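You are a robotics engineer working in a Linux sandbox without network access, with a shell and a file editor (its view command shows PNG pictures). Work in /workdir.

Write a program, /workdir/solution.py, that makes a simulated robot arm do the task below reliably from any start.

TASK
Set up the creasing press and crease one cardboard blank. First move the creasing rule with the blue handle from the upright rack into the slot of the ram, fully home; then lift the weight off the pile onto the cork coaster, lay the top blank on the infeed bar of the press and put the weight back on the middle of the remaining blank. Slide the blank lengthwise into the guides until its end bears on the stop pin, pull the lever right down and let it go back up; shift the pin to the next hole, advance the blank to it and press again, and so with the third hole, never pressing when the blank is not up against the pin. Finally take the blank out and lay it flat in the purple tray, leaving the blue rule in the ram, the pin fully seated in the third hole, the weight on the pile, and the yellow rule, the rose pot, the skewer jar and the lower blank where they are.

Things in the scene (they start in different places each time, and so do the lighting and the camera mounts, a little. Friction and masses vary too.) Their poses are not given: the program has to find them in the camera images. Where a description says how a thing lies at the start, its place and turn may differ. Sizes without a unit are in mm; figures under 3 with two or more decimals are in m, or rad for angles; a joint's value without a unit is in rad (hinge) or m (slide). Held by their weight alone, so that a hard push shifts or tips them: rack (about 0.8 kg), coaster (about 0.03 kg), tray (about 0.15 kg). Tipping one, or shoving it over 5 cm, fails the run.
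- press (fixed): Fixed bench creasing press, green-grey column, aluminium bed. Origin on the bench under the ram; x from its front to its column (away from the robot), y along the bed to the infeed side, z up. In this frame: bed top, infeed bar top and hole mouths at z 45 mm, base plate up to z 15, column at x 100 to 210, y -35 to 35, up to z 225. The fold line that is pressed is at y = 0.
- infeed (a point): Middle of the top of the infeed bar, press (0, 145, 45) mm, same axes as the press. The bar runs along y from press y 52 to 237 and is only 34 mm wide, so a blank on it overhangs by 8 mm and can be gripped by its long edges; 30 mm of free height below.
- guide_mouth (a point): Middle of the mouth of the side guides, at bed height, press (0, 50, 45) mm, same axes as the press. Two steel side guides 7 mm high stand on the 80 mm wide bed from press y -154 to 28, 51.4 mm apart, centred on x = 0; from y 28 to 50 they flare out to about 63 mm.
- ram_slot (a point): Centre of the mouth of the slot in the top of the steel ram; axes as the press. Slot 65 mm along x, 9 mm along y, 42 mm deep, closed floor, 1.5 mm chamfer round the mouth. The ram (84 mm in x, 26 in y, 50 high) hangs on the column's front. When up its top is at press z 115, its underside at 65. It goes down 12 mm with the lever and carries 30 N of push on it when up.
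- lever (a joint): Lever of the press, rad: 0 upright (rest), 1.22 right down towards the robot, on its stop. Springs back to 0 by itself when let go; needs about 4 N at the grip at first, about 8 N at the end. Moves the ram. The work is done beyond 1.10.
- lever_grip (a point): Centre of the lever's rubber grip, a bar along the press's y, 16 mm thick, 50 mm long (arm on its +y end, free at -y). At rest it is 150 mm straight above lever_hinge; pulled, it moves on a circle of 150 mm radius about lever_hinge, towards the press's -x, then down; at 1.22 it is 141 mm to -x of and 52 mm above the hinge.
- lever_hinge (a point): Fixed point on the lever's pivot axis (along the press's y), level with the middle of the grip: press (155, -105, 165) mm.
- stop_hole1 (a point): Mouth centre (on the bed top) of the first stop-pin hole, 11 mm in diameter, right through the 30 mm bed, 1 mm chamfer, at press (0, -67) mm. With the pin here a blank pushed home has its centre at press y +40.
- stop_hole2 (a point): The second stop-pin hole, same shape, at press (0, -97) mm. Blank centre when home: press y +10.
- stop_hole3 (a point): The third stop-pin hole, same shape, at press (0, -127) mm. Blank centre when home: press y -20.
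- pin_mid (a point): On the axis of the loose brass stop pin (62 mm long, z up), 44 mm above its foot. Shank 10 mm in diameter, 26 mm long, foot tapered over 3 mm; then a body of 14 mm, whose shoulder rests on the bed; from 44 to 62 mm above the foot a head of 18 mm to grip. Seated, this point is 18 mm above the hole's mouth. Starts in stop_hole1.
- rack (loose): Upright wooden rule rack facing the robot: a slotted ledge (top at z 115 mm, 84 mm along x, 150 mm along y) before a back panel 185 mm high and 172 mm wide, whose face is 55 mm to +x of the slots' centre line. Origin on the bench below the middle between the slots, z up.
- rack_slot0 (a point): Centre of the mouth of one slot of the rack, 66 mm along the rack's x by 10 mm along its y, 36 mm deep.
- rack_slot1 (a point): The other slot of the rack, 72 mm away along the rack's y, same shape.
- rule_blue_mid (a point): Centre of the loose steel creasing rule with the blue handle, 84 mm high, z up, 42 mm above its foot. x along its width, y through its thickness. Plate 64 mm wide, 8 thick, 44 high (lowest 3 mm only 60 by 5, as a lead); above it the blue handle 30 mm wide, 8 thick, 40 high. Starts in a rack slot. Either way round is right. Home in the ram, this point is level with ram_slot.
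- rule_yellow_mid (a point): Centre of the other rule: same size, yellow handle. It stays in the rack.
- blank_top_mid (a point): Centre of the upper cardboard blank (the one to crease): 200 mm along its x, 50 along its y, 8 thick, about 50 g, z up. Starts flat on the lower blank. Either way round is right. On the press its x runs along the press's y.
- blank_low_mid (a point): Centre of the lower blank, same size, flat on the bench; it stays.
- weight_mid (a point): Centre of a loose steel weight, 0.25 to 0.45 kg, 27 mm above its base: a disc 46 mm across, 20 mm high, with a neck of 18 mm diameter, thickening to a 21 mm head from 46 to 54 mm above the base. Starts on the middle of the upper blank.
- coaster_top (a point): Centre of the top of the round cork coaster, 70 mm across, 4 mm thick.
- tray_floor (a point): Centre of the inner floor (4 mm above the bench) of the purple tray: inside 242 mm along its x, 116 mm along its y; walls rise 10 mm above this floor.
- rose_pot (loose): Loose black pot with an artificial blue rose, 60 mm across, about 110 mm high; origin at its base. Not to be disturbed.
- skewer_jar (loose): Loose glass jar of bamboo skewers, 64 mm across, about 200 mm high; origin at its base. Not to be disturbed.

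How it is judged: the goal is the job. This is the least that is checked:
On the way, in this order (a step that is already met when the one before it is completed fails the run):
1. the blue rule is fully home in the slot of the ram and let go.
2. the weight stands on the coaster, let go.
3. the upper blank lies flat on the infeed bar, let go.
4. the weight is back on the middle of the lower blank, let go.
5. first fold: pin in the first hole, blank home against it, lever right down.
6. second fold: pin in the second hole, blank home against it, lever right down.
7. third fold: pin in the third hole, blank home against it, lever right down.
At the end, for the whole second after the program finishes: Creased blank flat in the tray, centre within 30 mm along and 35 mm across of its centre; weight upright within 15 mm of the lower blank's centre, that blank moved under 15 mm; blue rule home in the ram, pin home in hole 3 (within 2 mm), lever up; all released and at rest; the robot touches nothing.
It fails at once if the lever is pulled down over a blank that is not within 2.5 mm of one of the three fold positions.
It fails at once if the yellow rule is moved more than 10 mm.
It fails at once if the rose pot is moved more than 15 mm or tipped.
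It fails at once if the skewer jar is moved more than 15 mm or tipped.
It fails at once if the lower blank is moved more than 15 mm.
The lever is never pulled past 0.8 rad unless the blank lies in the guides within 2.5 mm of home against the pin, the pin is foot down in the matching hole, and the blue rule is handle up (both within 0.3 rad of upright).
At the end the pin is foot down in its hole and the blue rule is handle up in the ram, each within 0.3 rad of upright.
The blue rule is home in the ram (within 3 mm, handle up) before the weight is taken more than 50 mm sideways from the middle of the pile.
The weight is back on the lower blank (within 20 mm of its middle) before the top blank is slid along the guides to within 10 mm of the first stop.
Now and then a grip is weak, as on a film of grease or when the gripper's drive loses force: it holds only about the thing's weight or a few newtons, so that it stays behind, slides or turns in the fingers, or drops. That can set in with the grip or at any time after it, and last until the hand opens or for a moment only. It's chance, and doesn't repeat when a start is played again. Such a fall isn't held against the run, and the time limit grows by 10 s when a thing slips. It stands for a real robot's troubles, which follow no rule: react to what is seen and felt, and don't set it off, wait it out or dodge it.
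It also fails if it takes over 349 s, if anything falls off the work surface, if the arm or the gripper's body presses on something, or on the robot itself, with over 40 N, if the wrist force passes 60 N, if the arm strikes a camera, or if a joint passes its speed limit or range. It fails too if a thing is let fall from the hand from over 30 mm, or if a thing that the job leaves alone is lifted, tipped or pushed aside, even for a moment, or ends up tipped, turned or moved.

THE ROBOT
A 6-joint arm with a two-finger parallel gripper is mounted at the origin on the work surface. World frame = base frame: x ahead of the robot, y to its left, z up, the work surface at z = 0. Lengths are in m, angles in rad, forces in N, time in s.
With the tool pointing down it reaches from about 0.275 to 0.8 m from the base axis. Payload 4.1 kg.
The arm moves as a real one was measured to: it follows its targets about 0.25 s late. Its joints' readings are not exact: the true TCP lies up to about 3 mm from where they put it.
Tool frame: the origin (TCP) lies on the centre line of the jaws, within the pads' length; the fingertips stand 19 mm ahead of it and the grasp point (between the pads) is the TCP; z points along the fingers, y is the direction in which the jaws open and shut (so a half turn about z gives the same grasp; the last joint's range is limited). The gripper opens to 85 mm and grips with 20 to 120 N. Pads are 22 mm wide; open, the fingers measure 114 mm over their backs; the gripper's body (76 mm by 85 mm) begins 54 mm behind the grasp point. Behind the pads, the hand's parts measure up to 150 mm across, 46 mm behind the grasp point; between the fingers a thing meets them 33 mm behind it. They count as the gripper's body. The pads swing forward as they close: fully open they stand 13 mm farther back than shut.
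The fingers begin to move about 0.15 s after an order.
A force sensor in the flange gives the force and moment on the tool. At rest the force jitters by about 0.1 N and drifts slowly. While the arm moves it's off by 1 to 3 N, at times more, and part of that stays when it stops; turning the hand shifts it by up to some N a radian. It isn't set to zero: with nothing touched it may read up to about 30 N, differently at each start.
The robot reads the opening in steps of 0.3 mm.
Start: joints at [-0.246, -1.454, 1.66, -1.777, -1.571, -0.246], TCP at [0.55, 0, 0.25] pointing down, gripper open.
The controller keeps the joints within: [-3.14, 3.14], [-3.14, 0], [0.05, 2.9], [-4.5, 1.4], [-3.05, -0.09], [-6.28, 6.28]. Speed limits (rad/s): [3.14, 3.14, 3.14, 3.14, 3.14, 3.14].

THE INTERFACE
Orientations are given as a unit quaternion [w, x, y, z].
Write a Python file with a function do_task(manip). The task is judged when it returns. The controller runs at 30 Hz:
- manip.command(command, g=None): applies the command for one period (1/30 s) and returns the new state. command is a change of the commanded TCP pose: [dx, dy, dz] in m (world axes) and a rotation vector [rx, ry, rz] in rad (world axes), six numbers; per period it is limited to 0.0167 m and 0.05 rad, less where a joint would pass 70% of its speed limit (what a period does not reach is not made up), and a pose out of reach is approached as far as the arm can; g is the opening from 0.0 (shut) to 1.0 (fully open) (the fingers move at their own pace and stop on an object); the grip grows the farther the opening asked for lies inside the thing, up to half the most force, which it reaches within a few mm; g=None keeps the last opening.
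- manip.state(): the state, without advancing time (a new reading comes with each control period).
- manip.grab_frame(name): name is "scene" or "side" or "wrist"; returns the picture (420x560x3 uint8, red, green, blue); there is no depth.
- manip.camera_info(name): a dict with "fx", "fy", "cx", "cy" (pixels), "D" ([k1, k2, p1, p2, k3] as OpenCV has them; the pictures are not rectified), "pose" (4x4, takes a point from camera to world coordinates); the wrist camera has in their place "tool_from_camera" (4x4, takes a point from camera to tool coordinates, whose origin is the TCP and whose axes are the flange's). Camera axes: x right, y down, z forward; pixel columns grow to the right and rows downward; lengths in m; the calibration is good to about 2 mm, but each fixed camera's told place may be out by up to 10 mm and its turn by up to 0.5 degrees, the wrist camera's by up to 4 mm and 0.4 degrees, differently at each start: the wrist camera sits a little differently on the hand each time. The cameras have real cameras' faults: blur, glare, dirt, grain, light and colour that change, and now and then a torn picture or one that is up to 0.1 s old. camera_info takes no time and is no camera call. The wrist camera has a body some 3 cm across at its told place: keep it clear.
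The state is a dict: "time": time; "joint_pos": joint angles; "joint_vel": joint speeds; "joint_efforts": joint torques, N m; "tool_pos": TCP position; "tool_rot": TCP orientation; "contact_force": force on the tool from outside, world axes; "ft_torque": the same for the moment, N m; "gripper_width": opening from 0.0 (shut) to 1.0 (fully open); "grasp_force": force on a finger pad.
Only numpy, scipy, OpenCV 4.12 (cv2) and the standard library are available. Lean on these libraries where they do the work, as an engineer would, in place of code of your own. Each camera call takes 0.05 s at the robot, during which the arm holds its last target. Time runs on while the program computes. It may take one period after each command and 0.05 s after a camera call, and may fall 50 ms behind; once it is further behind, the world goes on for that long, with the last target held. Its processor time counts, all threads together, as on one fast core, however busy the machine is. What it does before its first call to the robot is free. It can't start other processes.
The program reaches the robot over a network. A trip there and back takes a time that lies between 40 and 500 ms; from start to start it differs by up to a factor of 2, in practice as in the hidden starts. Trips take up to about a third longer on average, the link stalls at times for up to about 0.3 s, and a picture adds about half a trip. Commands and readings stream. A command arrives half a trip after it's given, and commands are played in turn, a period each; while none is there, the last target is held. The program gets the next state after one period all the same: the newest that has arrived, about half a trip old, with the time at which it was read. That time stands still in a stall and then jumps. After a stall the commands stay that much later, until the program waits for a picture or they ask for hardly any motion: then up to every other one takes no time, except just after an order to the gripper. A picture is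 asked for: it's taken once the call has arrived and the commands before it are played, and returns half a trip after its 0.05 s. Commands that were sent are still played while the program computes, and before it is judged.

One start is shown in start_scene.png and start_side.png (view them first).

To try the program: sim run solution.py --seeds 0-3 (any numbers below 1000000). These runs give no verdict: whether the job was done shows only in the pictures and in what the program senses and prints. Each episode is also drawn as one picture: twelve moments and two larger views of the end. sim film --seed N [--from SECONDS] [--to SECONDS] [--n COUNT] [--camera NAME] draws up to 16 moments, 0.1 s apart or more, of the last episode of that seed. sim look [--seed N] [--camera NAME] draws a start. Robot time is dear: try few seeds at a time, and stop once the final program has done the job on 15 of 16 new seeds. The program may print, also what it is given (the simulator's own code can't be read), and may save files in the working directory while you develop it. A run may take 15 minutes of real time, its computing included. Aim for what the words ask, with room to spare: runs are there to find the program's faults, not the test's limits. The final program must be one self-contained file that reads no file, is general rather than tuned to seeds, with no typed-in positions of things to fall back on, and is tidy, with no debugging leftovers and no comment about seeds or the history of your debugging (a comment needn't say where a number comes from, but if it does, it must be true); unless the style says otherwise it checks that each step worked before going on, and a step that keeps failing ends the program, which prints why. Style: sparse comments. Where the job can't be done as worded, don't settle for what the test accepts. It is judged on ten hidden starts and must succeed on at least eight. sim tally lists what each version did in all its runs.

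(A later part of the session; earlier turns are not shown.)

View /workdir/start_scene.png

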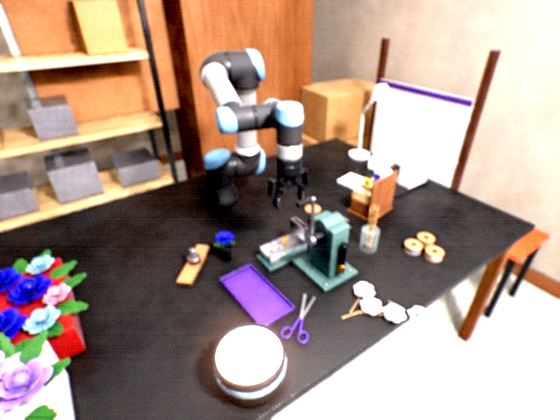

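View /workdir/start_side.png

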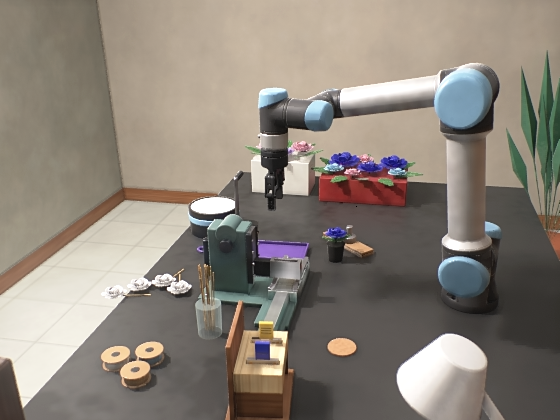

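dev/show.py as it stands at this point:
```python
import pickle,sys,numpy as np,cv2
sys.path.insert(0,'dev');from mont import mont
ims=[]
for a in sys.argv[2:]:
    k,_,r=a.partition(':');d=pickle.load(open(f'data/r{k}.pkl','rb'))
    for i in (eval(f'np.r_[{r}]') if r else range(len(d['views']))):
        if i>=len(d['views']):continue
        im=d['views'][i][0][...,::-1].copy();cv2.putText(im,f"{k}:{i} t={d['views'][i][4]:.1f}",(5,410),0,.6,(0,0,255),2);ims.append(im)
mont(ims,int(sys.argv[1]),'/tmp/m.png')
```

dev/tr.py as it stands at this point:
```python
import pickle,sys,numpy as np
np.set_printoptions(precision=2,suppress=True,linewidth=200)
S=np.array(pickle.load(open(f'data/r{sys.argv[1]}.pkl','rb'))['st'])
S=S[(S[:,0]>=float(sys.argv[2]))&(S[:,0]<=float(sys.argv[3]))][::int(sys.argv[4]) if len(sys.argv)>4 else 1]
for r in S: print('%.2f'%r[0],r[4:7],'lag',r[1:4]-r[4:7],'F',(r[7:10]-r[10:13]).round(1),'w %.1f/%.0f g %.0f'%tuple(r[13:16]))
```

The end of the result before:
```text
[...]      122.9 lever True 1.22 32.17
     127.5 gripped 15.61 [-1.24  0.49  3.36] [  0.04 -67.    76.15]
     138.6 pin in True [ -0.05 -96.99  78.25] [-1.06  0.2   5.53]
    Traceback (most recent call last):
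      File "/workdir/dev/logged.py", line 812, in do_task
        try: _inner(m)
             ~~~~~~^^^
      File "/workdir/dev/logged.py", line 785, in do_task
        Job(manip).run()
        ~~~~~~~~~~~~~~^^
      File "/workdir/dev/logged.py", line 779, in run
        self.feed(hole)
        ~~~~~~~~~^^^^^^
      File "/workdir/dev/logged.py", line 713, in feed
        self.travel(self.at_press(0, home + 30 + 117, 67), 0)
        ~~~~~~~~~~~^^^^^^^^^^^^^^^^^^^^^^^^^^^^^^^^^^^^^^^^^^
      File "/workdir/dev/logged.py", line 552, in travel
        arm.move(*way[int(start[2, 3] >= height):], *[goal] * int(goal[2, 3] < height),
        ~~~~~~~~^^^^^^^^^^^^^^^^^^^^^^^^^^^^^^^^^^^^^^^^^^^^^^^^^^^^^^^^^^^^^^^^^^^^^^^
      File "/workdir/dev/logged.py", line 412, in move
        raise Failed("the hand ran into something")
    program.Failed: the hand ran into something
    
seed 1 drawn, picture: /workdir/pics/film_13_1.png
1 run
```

```bash
cd /workdir; python3 dev/show.py 4 1:10:30; python3 dev/tr.py 1 37.5 40.8 4; echo;python3 dev/tr.py 1 92.5 96 5; echo; python3 dev/tr.py 1 106 123 12;echo; python3 dev/tr.py 1 127.5 139 10; echo;python3 dev/tr.py 1 142 143.2 2
```

View /tmp/m.png

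View /workdir/pics/film_13_1.png

```text
37.52 [545.94 -16.03 187.46] lag [ 0.06 -0.02 -1.23] F [ 0.1 -0.   0.2] w 7.0/0 g 60
37.65 [545.93 -16.03 186.84] lag [ 0.07 -0.02 -1.13] F [ 0.3  0.1 -0.4] w 7.0/0 g 60
37.78 [545.93 -16.03 186.29] lag [ 0.07 -0.02 -1.17] F [0.3 0.3 0. ] w 7.0/0 g 60
37.92 [545.93 -16.03 185.73] lag [ 0.07 -0.02 -1.16] F [ 0.1  0.6 -0.1] w 7.0/0 g 60
38.05 [545.93 -16.03 185.17] lag [ 0.07 -0.02 -1.17] F [ 0.3  0.8 -0.2] w 7.0/0 g 60
38.18 [545.93 -16.03 184.61] lag [ 0.08 -0.02 -1.16] F [ 0.5  0.7 -0.5] w 7.0/0 g 60
38.32 [545.93 -16.03 184.05] lag [ 0.07 -0.02 -1.16] F [ 0.3  0.1 -0.3] w 7.0/0 g 60
38.45 [545.93 -16.03 183.48] lag [ 0.07 -0.02 -1.16] F [ 0.5  0.  -0.4] w 7.0/0 g 60
38.58 [545.93 -16.03 182.93] lag [ 0.07 -0.02 -1.16] F [ 0.1  0.3 -0.7] w 7.0/0 g 60
38.72 [545.93 -16.03 182.37] lag [ 0.07 -0.02 -1.16] F [0.4 0.7 0.4] w 7.0/0 g 60
38.85 [545.93 -16.03 181.81] lag [ 0.07 -0.02 -1.17] F [ 0.7  0.1 -0.1] w 7.0/0 g 60
38.98 [545.93 -16.03 181.25] lag [ 0.07 -0.02 -1.17] F [ 0.5  0.4 -0.1] w 7.0/0 g 60
39.12 [545.93 -16.03 180.69] lag [ 0.07 -0.02 -1.16] F [0.1 0.7 0.3] w 7.0/0 g 60
39.25 [545.93 -16.03 180.13] lag [ 0.08 -0.02 -1.15] F [ 0.2  0.8 -0.1] w 7.0/0 g 60
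39.38 [546.04 -16.06 179.79] lag [-0.04  0.01 -1.24] F [-0.5  0.9  3.7] w 7.0/0 g 60
39.52 [546.21 -16.13 179.58] lag [-0.2   0.08 -0.56] F [-1.5  0.2  7.8] w 7.0/0 g 61
39.65 [546.27 -16.14 179.54] lag [-0.27  0.09 -0.61] F [-1.2  0.6  8.3] w 7.0/0 g 61
39.78 [546.27 -16.15 179.54] lag [-0.27  0.1  -0.6 ] F [-1.6  0.6  8.4] w 7.0/0 g 61
39.92 [546.27 -16.15 179.54] lag [-0.27  0.1  -0.6 ] F [-1.9  0.7  8.5] w 7.0/0 g 61
40.05 [546.27 -16.15 179.54] lag [-0.27  0.1  -0.6 ] F [-1.6  0.6  8.4] w 7.0/0 g 61
40.18 [546.27 -16.15 179.54] lag [-0.27  0.1  -0.6 ] F [-1.4  0.5  8.1] w 7.0/0 g 61
40.32 [546.27 -16.15 179.54] lag [-0.27  0.1  -0.01] F [-1.6  0.6  8.5] w 7.0/0 g 61
40.45 [546.26 -16.14 179.6 ] lag [-0.25  0.09 -0.06] F [-1.1  0.6  6.7] w 7.0/0 g 61
40.58 [546.23 -16.12 179.72] lag [-0.23  0.08 -0.18] F [0.4 0.4 4.5] w 7.0/0 g 60
40.72 [546.2  -16.09 179.77] lag [-0.2   0.04 -0.23] F [0.6 0.8 4.1] w 7.0/30 g 60

92.51 [536.19 133.62  59.09] lag [-0.31 -0.02 -0.42] F [0.5 0.3 5.1] w 47.8/40 g 62
92.67 [536.2  133.63  59.09] lag [-0.15 -2.41 -0.42] F [0.3 0.1 5.1] w 47.8/40 g 62
92.84 [536.21 133.08  59.09] lag [  0.39 -10.12  -0.42] F [-0.   1.3  5.2] w 47.8/40 g 62
93.01 [536.54 128.39  59.09] lag [  0.51 -12.08  -0.42] F [0.6 1.6 5. ] w 47.8/40 g 62
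93.17 [536.99 121.99  59.09] lag [  0.51 -12.33  -0.42] F [0.4 0.4 5.5] w 47.8/40 g 62
93.34 [537.41 115.4   59.09] lag [  0.54 -12.39  -0.42] F [-2.4  2.1  5.9] w 47.8/40 g 62
93.51 [537.53 108.98  59.08] lag [  0.87 -12.63  -0.41] F [-7.4  1.5 10.5] w 47.8/40 g 63
93.67 [537.89 102.34  59.07] lag [  0.96 -12.64  -0.4 ] F [-9.6  4.1 12.9] w 47.8/40 g 63
93.84 [538.31  95.71  59.06] lag [  0.98 -12.65  -0.39] F [-9.5  3.8 13.2] w 47.8/40 g 63
94.01 [538.75  89.06  59.07] lag [  0.99 -12.66  -0.4 ] F [-10.    2.8  13. ] w 47.8/40 g 63
94.17 [539.18  82.42  59.07] lag [  1.01 -12.67  -0.4 ] F [-10.    3.9  13.2] w 47.8/40 g 63
94.34 [539.62  75.78  59.07] lag [  1.03 -12.68  -0.4 ] F [-9.7  4.  13.1] w 47.8/40 g 63
94.51 [540.05  69.17  59.07] lag [ 0.57 -5.8  -0.4 ] F [-11.1   4.3  13.6] w 47.8/40 g 63
94.67 [540.32  65.    59.07] lag [ 0.27 -1.24 -0.4 ] F [-10.8   4.9  14. ] w 47.8/40 g 63
94.84 [540.36  64.3   59.07] lag [ 0.23 -0.53 -0.4 ] F [-10.7   4.1  13.8] w 47.8/40 g 63
95.01 [540.37  64.23  59.07] lag [ 0.23 -0.47 -0.4 ] F [-10.4   4.7  13.7] w 47.8/40 g 63
95.17 [540.36  64.2   59.07] lag [ 0.24 -0.44 -0.4 ] F [-10.6   4.3  14. ] w 47.8/40 g 63
95.34 [540.37  64.2   59.07] lag [ 0.23 -0.44 -0.4 ] F [-10.6   4.6  13.9] w 47.8/40 g 63
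95.51 [540.36  64.2   59.07] lag [ 0.23 -0.43 -0.4 ] F [-10.4   4.3  13.9] w 47.8/40 g 63
95.67 [540.36  64.21  59.07] lag [ 0.23 -0.44 -0.4 ] F [-10.7   4.3  13.6] w 47.8/40 g 63
95.84 [540.36  64.2   59.07] lag [ 0.23 -0.43 -0.4 ] F [-10.6   4.3  13.7] w 47.8/40 g 63

106.03 [ 697.73 -104.39  356.03] lag [10.46 -8.95 -0.4 ] F [ 1.3 -1.7 -0.6] w 31.9/32 g 0
106.42 [ 708.14 -113.25  355.26] lag [  0.04  -0.09 -16.97] F [-0.7  0.2  1.1] w 31.9/32 g 0
106.83 [ 708.42 -113.42  325.74] lag [ -0.23   0.08 -13.89] F [-1.1 -0.9  0.6] w 31.9/32 g 0
107.22 [ 707.8  -113.38  313.7 ] lag [-15.45  -1.03  -0.63] F [ 0.6 -0.   1.2] w 31.9/32 g 0
107.62 [ 680.72 -115.53  312.07] lag [-33.38  -1.92  -9.11] F [4.5 2.4 2.8] w 31.9/32 g 2
108.03 [ 639.41 -118.61  299.4 ] lag [-29.9   -1.4  -18.57] F [ 4.  -0.4  6.9] w 32.2/32 g 3
108.42 [ 603.29 -121.1   274.68] lag [-23.75  -0.93 -25.88] F [3.4 0.3 5.2] w 32.2/32 g 3
108.83 [ 575.83 -123.02  240.63] lag [-13.85  -0.19 -24.99] F [2.1 0.3 5.9] w 32.2/32 g 3
109.22 [ 563.77 -123.66  218.4 ] lag [-1.1   0.49 -1.64] F [13.6 -4.4 -1. ] w 32.2/32 g 7
109.62 [ 563.39 -123.65  217.71] lag [-0.88  0.47 -1.35] F [ 0.9 -0.1 -0.5] w 32.2/32 g 8
110.03 [ 563.19 -123.66  217.23] lag [-0.85  0.47 -1.35] F [ 0.  -0.6  0.1] w 32.2/32 g 7
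110.42 [ 563.   -123.68  216.79] lag [-0.83  0.48 -1.36] F [-0.7  0.   0.5] w 32.2/32 g 7
110.83 [ 562.82 -123.7   216.38] lag [-0.82  0.49 -1.38] F [-1.8  0.1  1.4] w 32.2/32 g 7
111.22 [ 562.66 -123.71  215.97] lag [-0.81  0.49 -1.39] F [-2.2  0.4  2.4] w 32.2/32 g 7
111.62 [ 562.49 -123.73  215.58] lag [-0.79  0.49 -1.39] F [-3.3  0.1  2.1] w 32.2/32 g 6
112.03 [ 562.33 -123.73  215.19] lag [-0.78  0.49 -1.39] F [-4.2  0.2  2.8] w 32.2/32 g 6
112.42 [ 562.17 -123.76  214.81] lag [-0.76  0.5  -1.4 ] F [-5.1  0.4  2.8] w 32.2/32 g 6
112.83 [ 562.02 -123.76  214.44] lag [-0.75  0.5  -1.41] F [-5.5  0.7  3.2] w 32.2/32 g 6
113.22 [ 561.87 -123.77  214.07] lag [-0.74  0.5  -1.4 ] F [-6.2  1.1  3.1] w 32.2/32 g 5
113.62 [ 561.72 -123.79  213.71] lag [-0.73  0.5  -1.41] F [-6.5  1.1  3.4] w 32.2/32 g 5
114.03 [ 561.58 -123.8   213.36] lag [-0.73  0.51 -1.42] F [-7.5  1.2  4.1] w 32.2/32 g 5
114.42 [ 561.44 -123.81  213.02] lag [-0.72  0.51 -1.43] F [-7.9  1.1  4.5] w 32.2/32 g 5
114.83 [ 561.29 -123.82  212.66] lag [-0.7   0.51 -1.42] F [-8.5  1.3  4.7] w 32.2/32 g 5
115.22 [ 561.16 -123.83  212.33] lag [-0.7   0.51 -1.43] F [-9.   1.3  4.9] w 32.2/32 g 5
115.62 [ 561.02 -123.84  211.99] lag [-0.69  0.51 -1.44] F [-9.2  1.6  4.8] w 32.2/32 g 5
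116.03 [ 560.89 -123.85  211.65] lag [-0.68  0.52 -1.43] F [-9.7  0.9  5.3] w 32.2/32 g 5
116.42 [ 560.75 -123.86  211.31] lag [-0.68  0.51 -1.44] F [-9.9  1.6  5.4] w 32.2/32 g 4
116.83 [ 560.62 -123.87  210.98] lag [-0.67  0.51 -1.43] F [-10.2   1.7   5.6] w 32.2/32 g 4
117.22 [ 560.49 -123.88  210.64] lag [-0.67  0.52 -1.44] F [-10.4   2.3   5.6] w 32.2/32 g 4
117.62 [ 560.36 -123.89  210.32] lag [-0.66  0.52 -1.44] F [-10.6   2.9   5.7] w 32.2/32 g 4
118.03 [ 560.32 -123.9   210.17] lag [-0.68  0.53 -1.47] F [-10.7   2.8   6.8] w 32.2/32 g 4
118.42 [ 560.31 -123.91  210.14] lag [-0.69  0.54 -1.47] F [-10.8   2.7   7.4] w 32.2/32 g 5
118.83 [ 560.31 -123.91  210.13] lag [-0.68  0.54 -1.46] F [-11.    2.5   7.4] w 32.2/32 g 5
119.22 [ 560.31 -123.92  210.13] lag [-0.69  0.54 -1.46] F [-10.8   2.5   7.7] w 32.2/32 g 5
119.62 [ 560.31 -123.91  210.14] lag [-0.69  0.53 -1.46] F [-10.8   2.6   7.3] w 32.2/32 g 5
120.03 [ 560.31 -123.91  210.14] lag [-0.69  0.54 -1.47] F [-10.8   2.6   7.4] w 32.2/32 g 5
120.42 [ 560.31 -123.91  210.14] lag [-0.69  0.54 -1.47] F [-11.1   2.6   7.5] w 32.2/32 g 5
120.83 [ 560.31 -123.91  210.14] lag [-0.69  0.54 -1.46] F [-11.1   2.5   7.5] w 32.2/32 g 5
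121.22 [ 560.31 -123.91  210.14] lag [-0.69  0.54 -1.47] F [-11.    2.6   7.6] w 32.2/32 g 5
121.62 [ 560.31 -123.91  210.14] lag [-0.69  0.54 -1.46] F [-10.8   2.7   7.3] w 32.2/32 g 5
122.03 [ 560.31 -123.91  210.13] lag [-0.69  0.53 -1.46] F [-11.1   2.8   7.6] w 32.2/32 g 5
122.42 [ 560.31 -123.91  210.13] lag [-0.69  0.53 -1.46] F [-11.    2.4   7.5] w 32.2/32 g 5
122.83 [ 560.72 -123.8   211.21] lag [-0.54  0.46 -1.04] F [-9.5  2.3  5.1] w 32.2/32 g 4

127.53 [550.54 -82.9   74.82] lag [-0.04  0.   -0.15] F [-1.3  0.5  3.4] w 15.6/8 g 58
128.01 [550.45 -82.87  74.98] lag [ 0.05 -0.03  9.03] F [-0.   0.5 -0.3] w 15.6/8 g 58
128.34 [550.47 -82.89  85.05] lag [ 0.03 -0.01 12.29] F [ 0.7 -0.4 -0.7] w 15.6/8 g 58
128.68 [550.49 -82.9   98.32] lag [ 0.01 -0.    7.42] F [-0.5  0.7  0.3] w 16.9/8 g 19
129.01 [550.48 -82.9  104.45] lag [ 0.02 -0.01  0.22] F [-0.1  0.3 -0.1] w 15.6/8 g 59
129.48 [550.59 -84.71 104.63] lag [  1.13 -16.15   0.05] F [-1.3  1.6 -1.2] w 15.6/8 g 59
129.82 [ 551.84 -102.44  104.63] lag [  0.82 -12.38   0.05] F [-0.4  0.7 -0.4] w 15.6/8 g 59
130.15 [ 552.46 -112.51  104.61] lag [ 0.06 -0.33  0.07] F [ 0.   0.8 -0.5] w 15.6/8 g 59
130.48 [ 552.48 -112.81  104.62] lag [ 0.04 -0.03 -1.3 ] F [-0.2  0.3  0.1] w 15.6/8 g 59
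130.82 [ 552.48 -112.81  103.43] lag [ 0.04 -0.02 -1.17] F [-0.1  0.2  0.2] w 15.6/8 g 59
131.15 [ 552.48 -112.82  102.1 ] lag [ 0.04 -0.01 -1.17] F [-0.1  0.1 -0. ] w 15.6/8 g 59
131.48 [ 552.47 -112.82  100.78] lag [ 0.05 -0.01 -1.18] F [0.  0.1 0.6] w 15.6/8 g 59
131.82 [ 552.47 -112.82   99.45] lag [ 0.05 -0.01 -1.16] F [-0.6  0.3  0.5] w 15.6/8 g 59
132.15 [ 552.47 -112.81   98.12] lag [ 0.05 -0.02 -1.16] F [-1.2 -0.4  0.7] w 15.6/8 g 59
132.48 [ 552.47 -112.82   96.8 ] lag [ 0.05 -0.02 -1.17] F [-0.5 -0.1  0.3] w 15.6/8 g 59
132.82 [ 552.47 -112.82   95.48] lag [ 0.05 -0.02 -1.17] F [-0.4 -0.1  0.9] w 15.6/8 g 59
133.15 [ 552.47 -112.82   94.15] lag [ 0.05 -0.02 -1.17] F [-0.5 -0.4  0.3] w 15.6/8 g 59
133.48 [ 552.47 -112.82   92.81] lag [ 0.05 -0.01 -1.16] F [-0.2 -0.1  0.6] w 15.6/8 g 59
133.82 [ 552.47 -112.81   91.49] lag [ 0.05 -0.02 -1.16] F [-0.5 -0.3  0.3] w 15.6/8 g 59
134.15 [ 552.47 -112.82   90.17] lag [ 0.05 -0.01 -1.17] F [-0.3  0.1 -0.4] w 15.6/8 g 59
134.48 [ 552.46 -112.82   88.83] lag [ 0.06 -0.02 -1.17] F [-0.5 -0.1  0.2] w 15.6/8 g 59
134.82 [ 552.46 -112.81   87.5 ] lag [ 0.06 -0.02 -1.17] F [-0.6 -0.2  0.8] w 15.6/8 g 59
135.15 [ 552.46 -112.82   86.17] lag [ 0.06 -0.02 -1.17] F [-1.  -0.6  0.8] w 15.6/8 g 59
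135.48 [ 552.45 -112.81   84.83] lag [ 0.07 -0.03 -1.17] F [-1.  -0.6  0.5] w 15.6/8 g 59
135.82 [ 552.45 -112.8    83.5 ] lag [ 0.07 -0.03 -1.16] F [-0.2 -0.1  0.4] w 15.6/8 g 59
136.15 [ 552.45 -112.8    82.16] lag [ 0.07 -0.03 -1.17] F [-0.3  0.1  0.5] w 15.6/8 g 59
136.48 [ 552.45 -112.8    80.82] lag [ 0.07 -0.03 -1.16] F [-0.5  0.2  0.7] w 15.6/8 g 59
136.82 [ 552.44 -112.79   79.48] lag [ 0.08 -0.04 -1.17] F [-1.2  0.4  0.2] w 15.6/8 g 59
137.15 [ 552.44 -112.8    78.13] lag [ 0.08 -0.03 -1.16] F [-0.6 -0.1  0.5] w 15.6/8 g 59
137.48 [ 552.5  -112.83   76.92] lag [ 0.03 -0.   -1.26] F [-2.   0.8  5.9] w 15.6/8 g 60
137.82 [ 552.64 -112.91   76.8 ] lag [-0.19  0.1  -0.6 ] F [-5.   1.1 12.6] w 15.6/8 g 60
138.15 [ 552.61 -112.91   76.8 ] lag [-0.25  0.12 -0.6 ] F [-4.   1.  12.2] w 15.6/8 g 60
138.48 [ 552.53 -112.85   76.87] lag [-0.2   0.06 -0.07] F [-2.1  0.2  7.8] w 15.6/8 g 60
138.82 [ 552.42 -112.79   76.95] lag [-0.09  0.01 -0.15] F [-0.6 -0.   3.7] w 15.6/36 g 60
```

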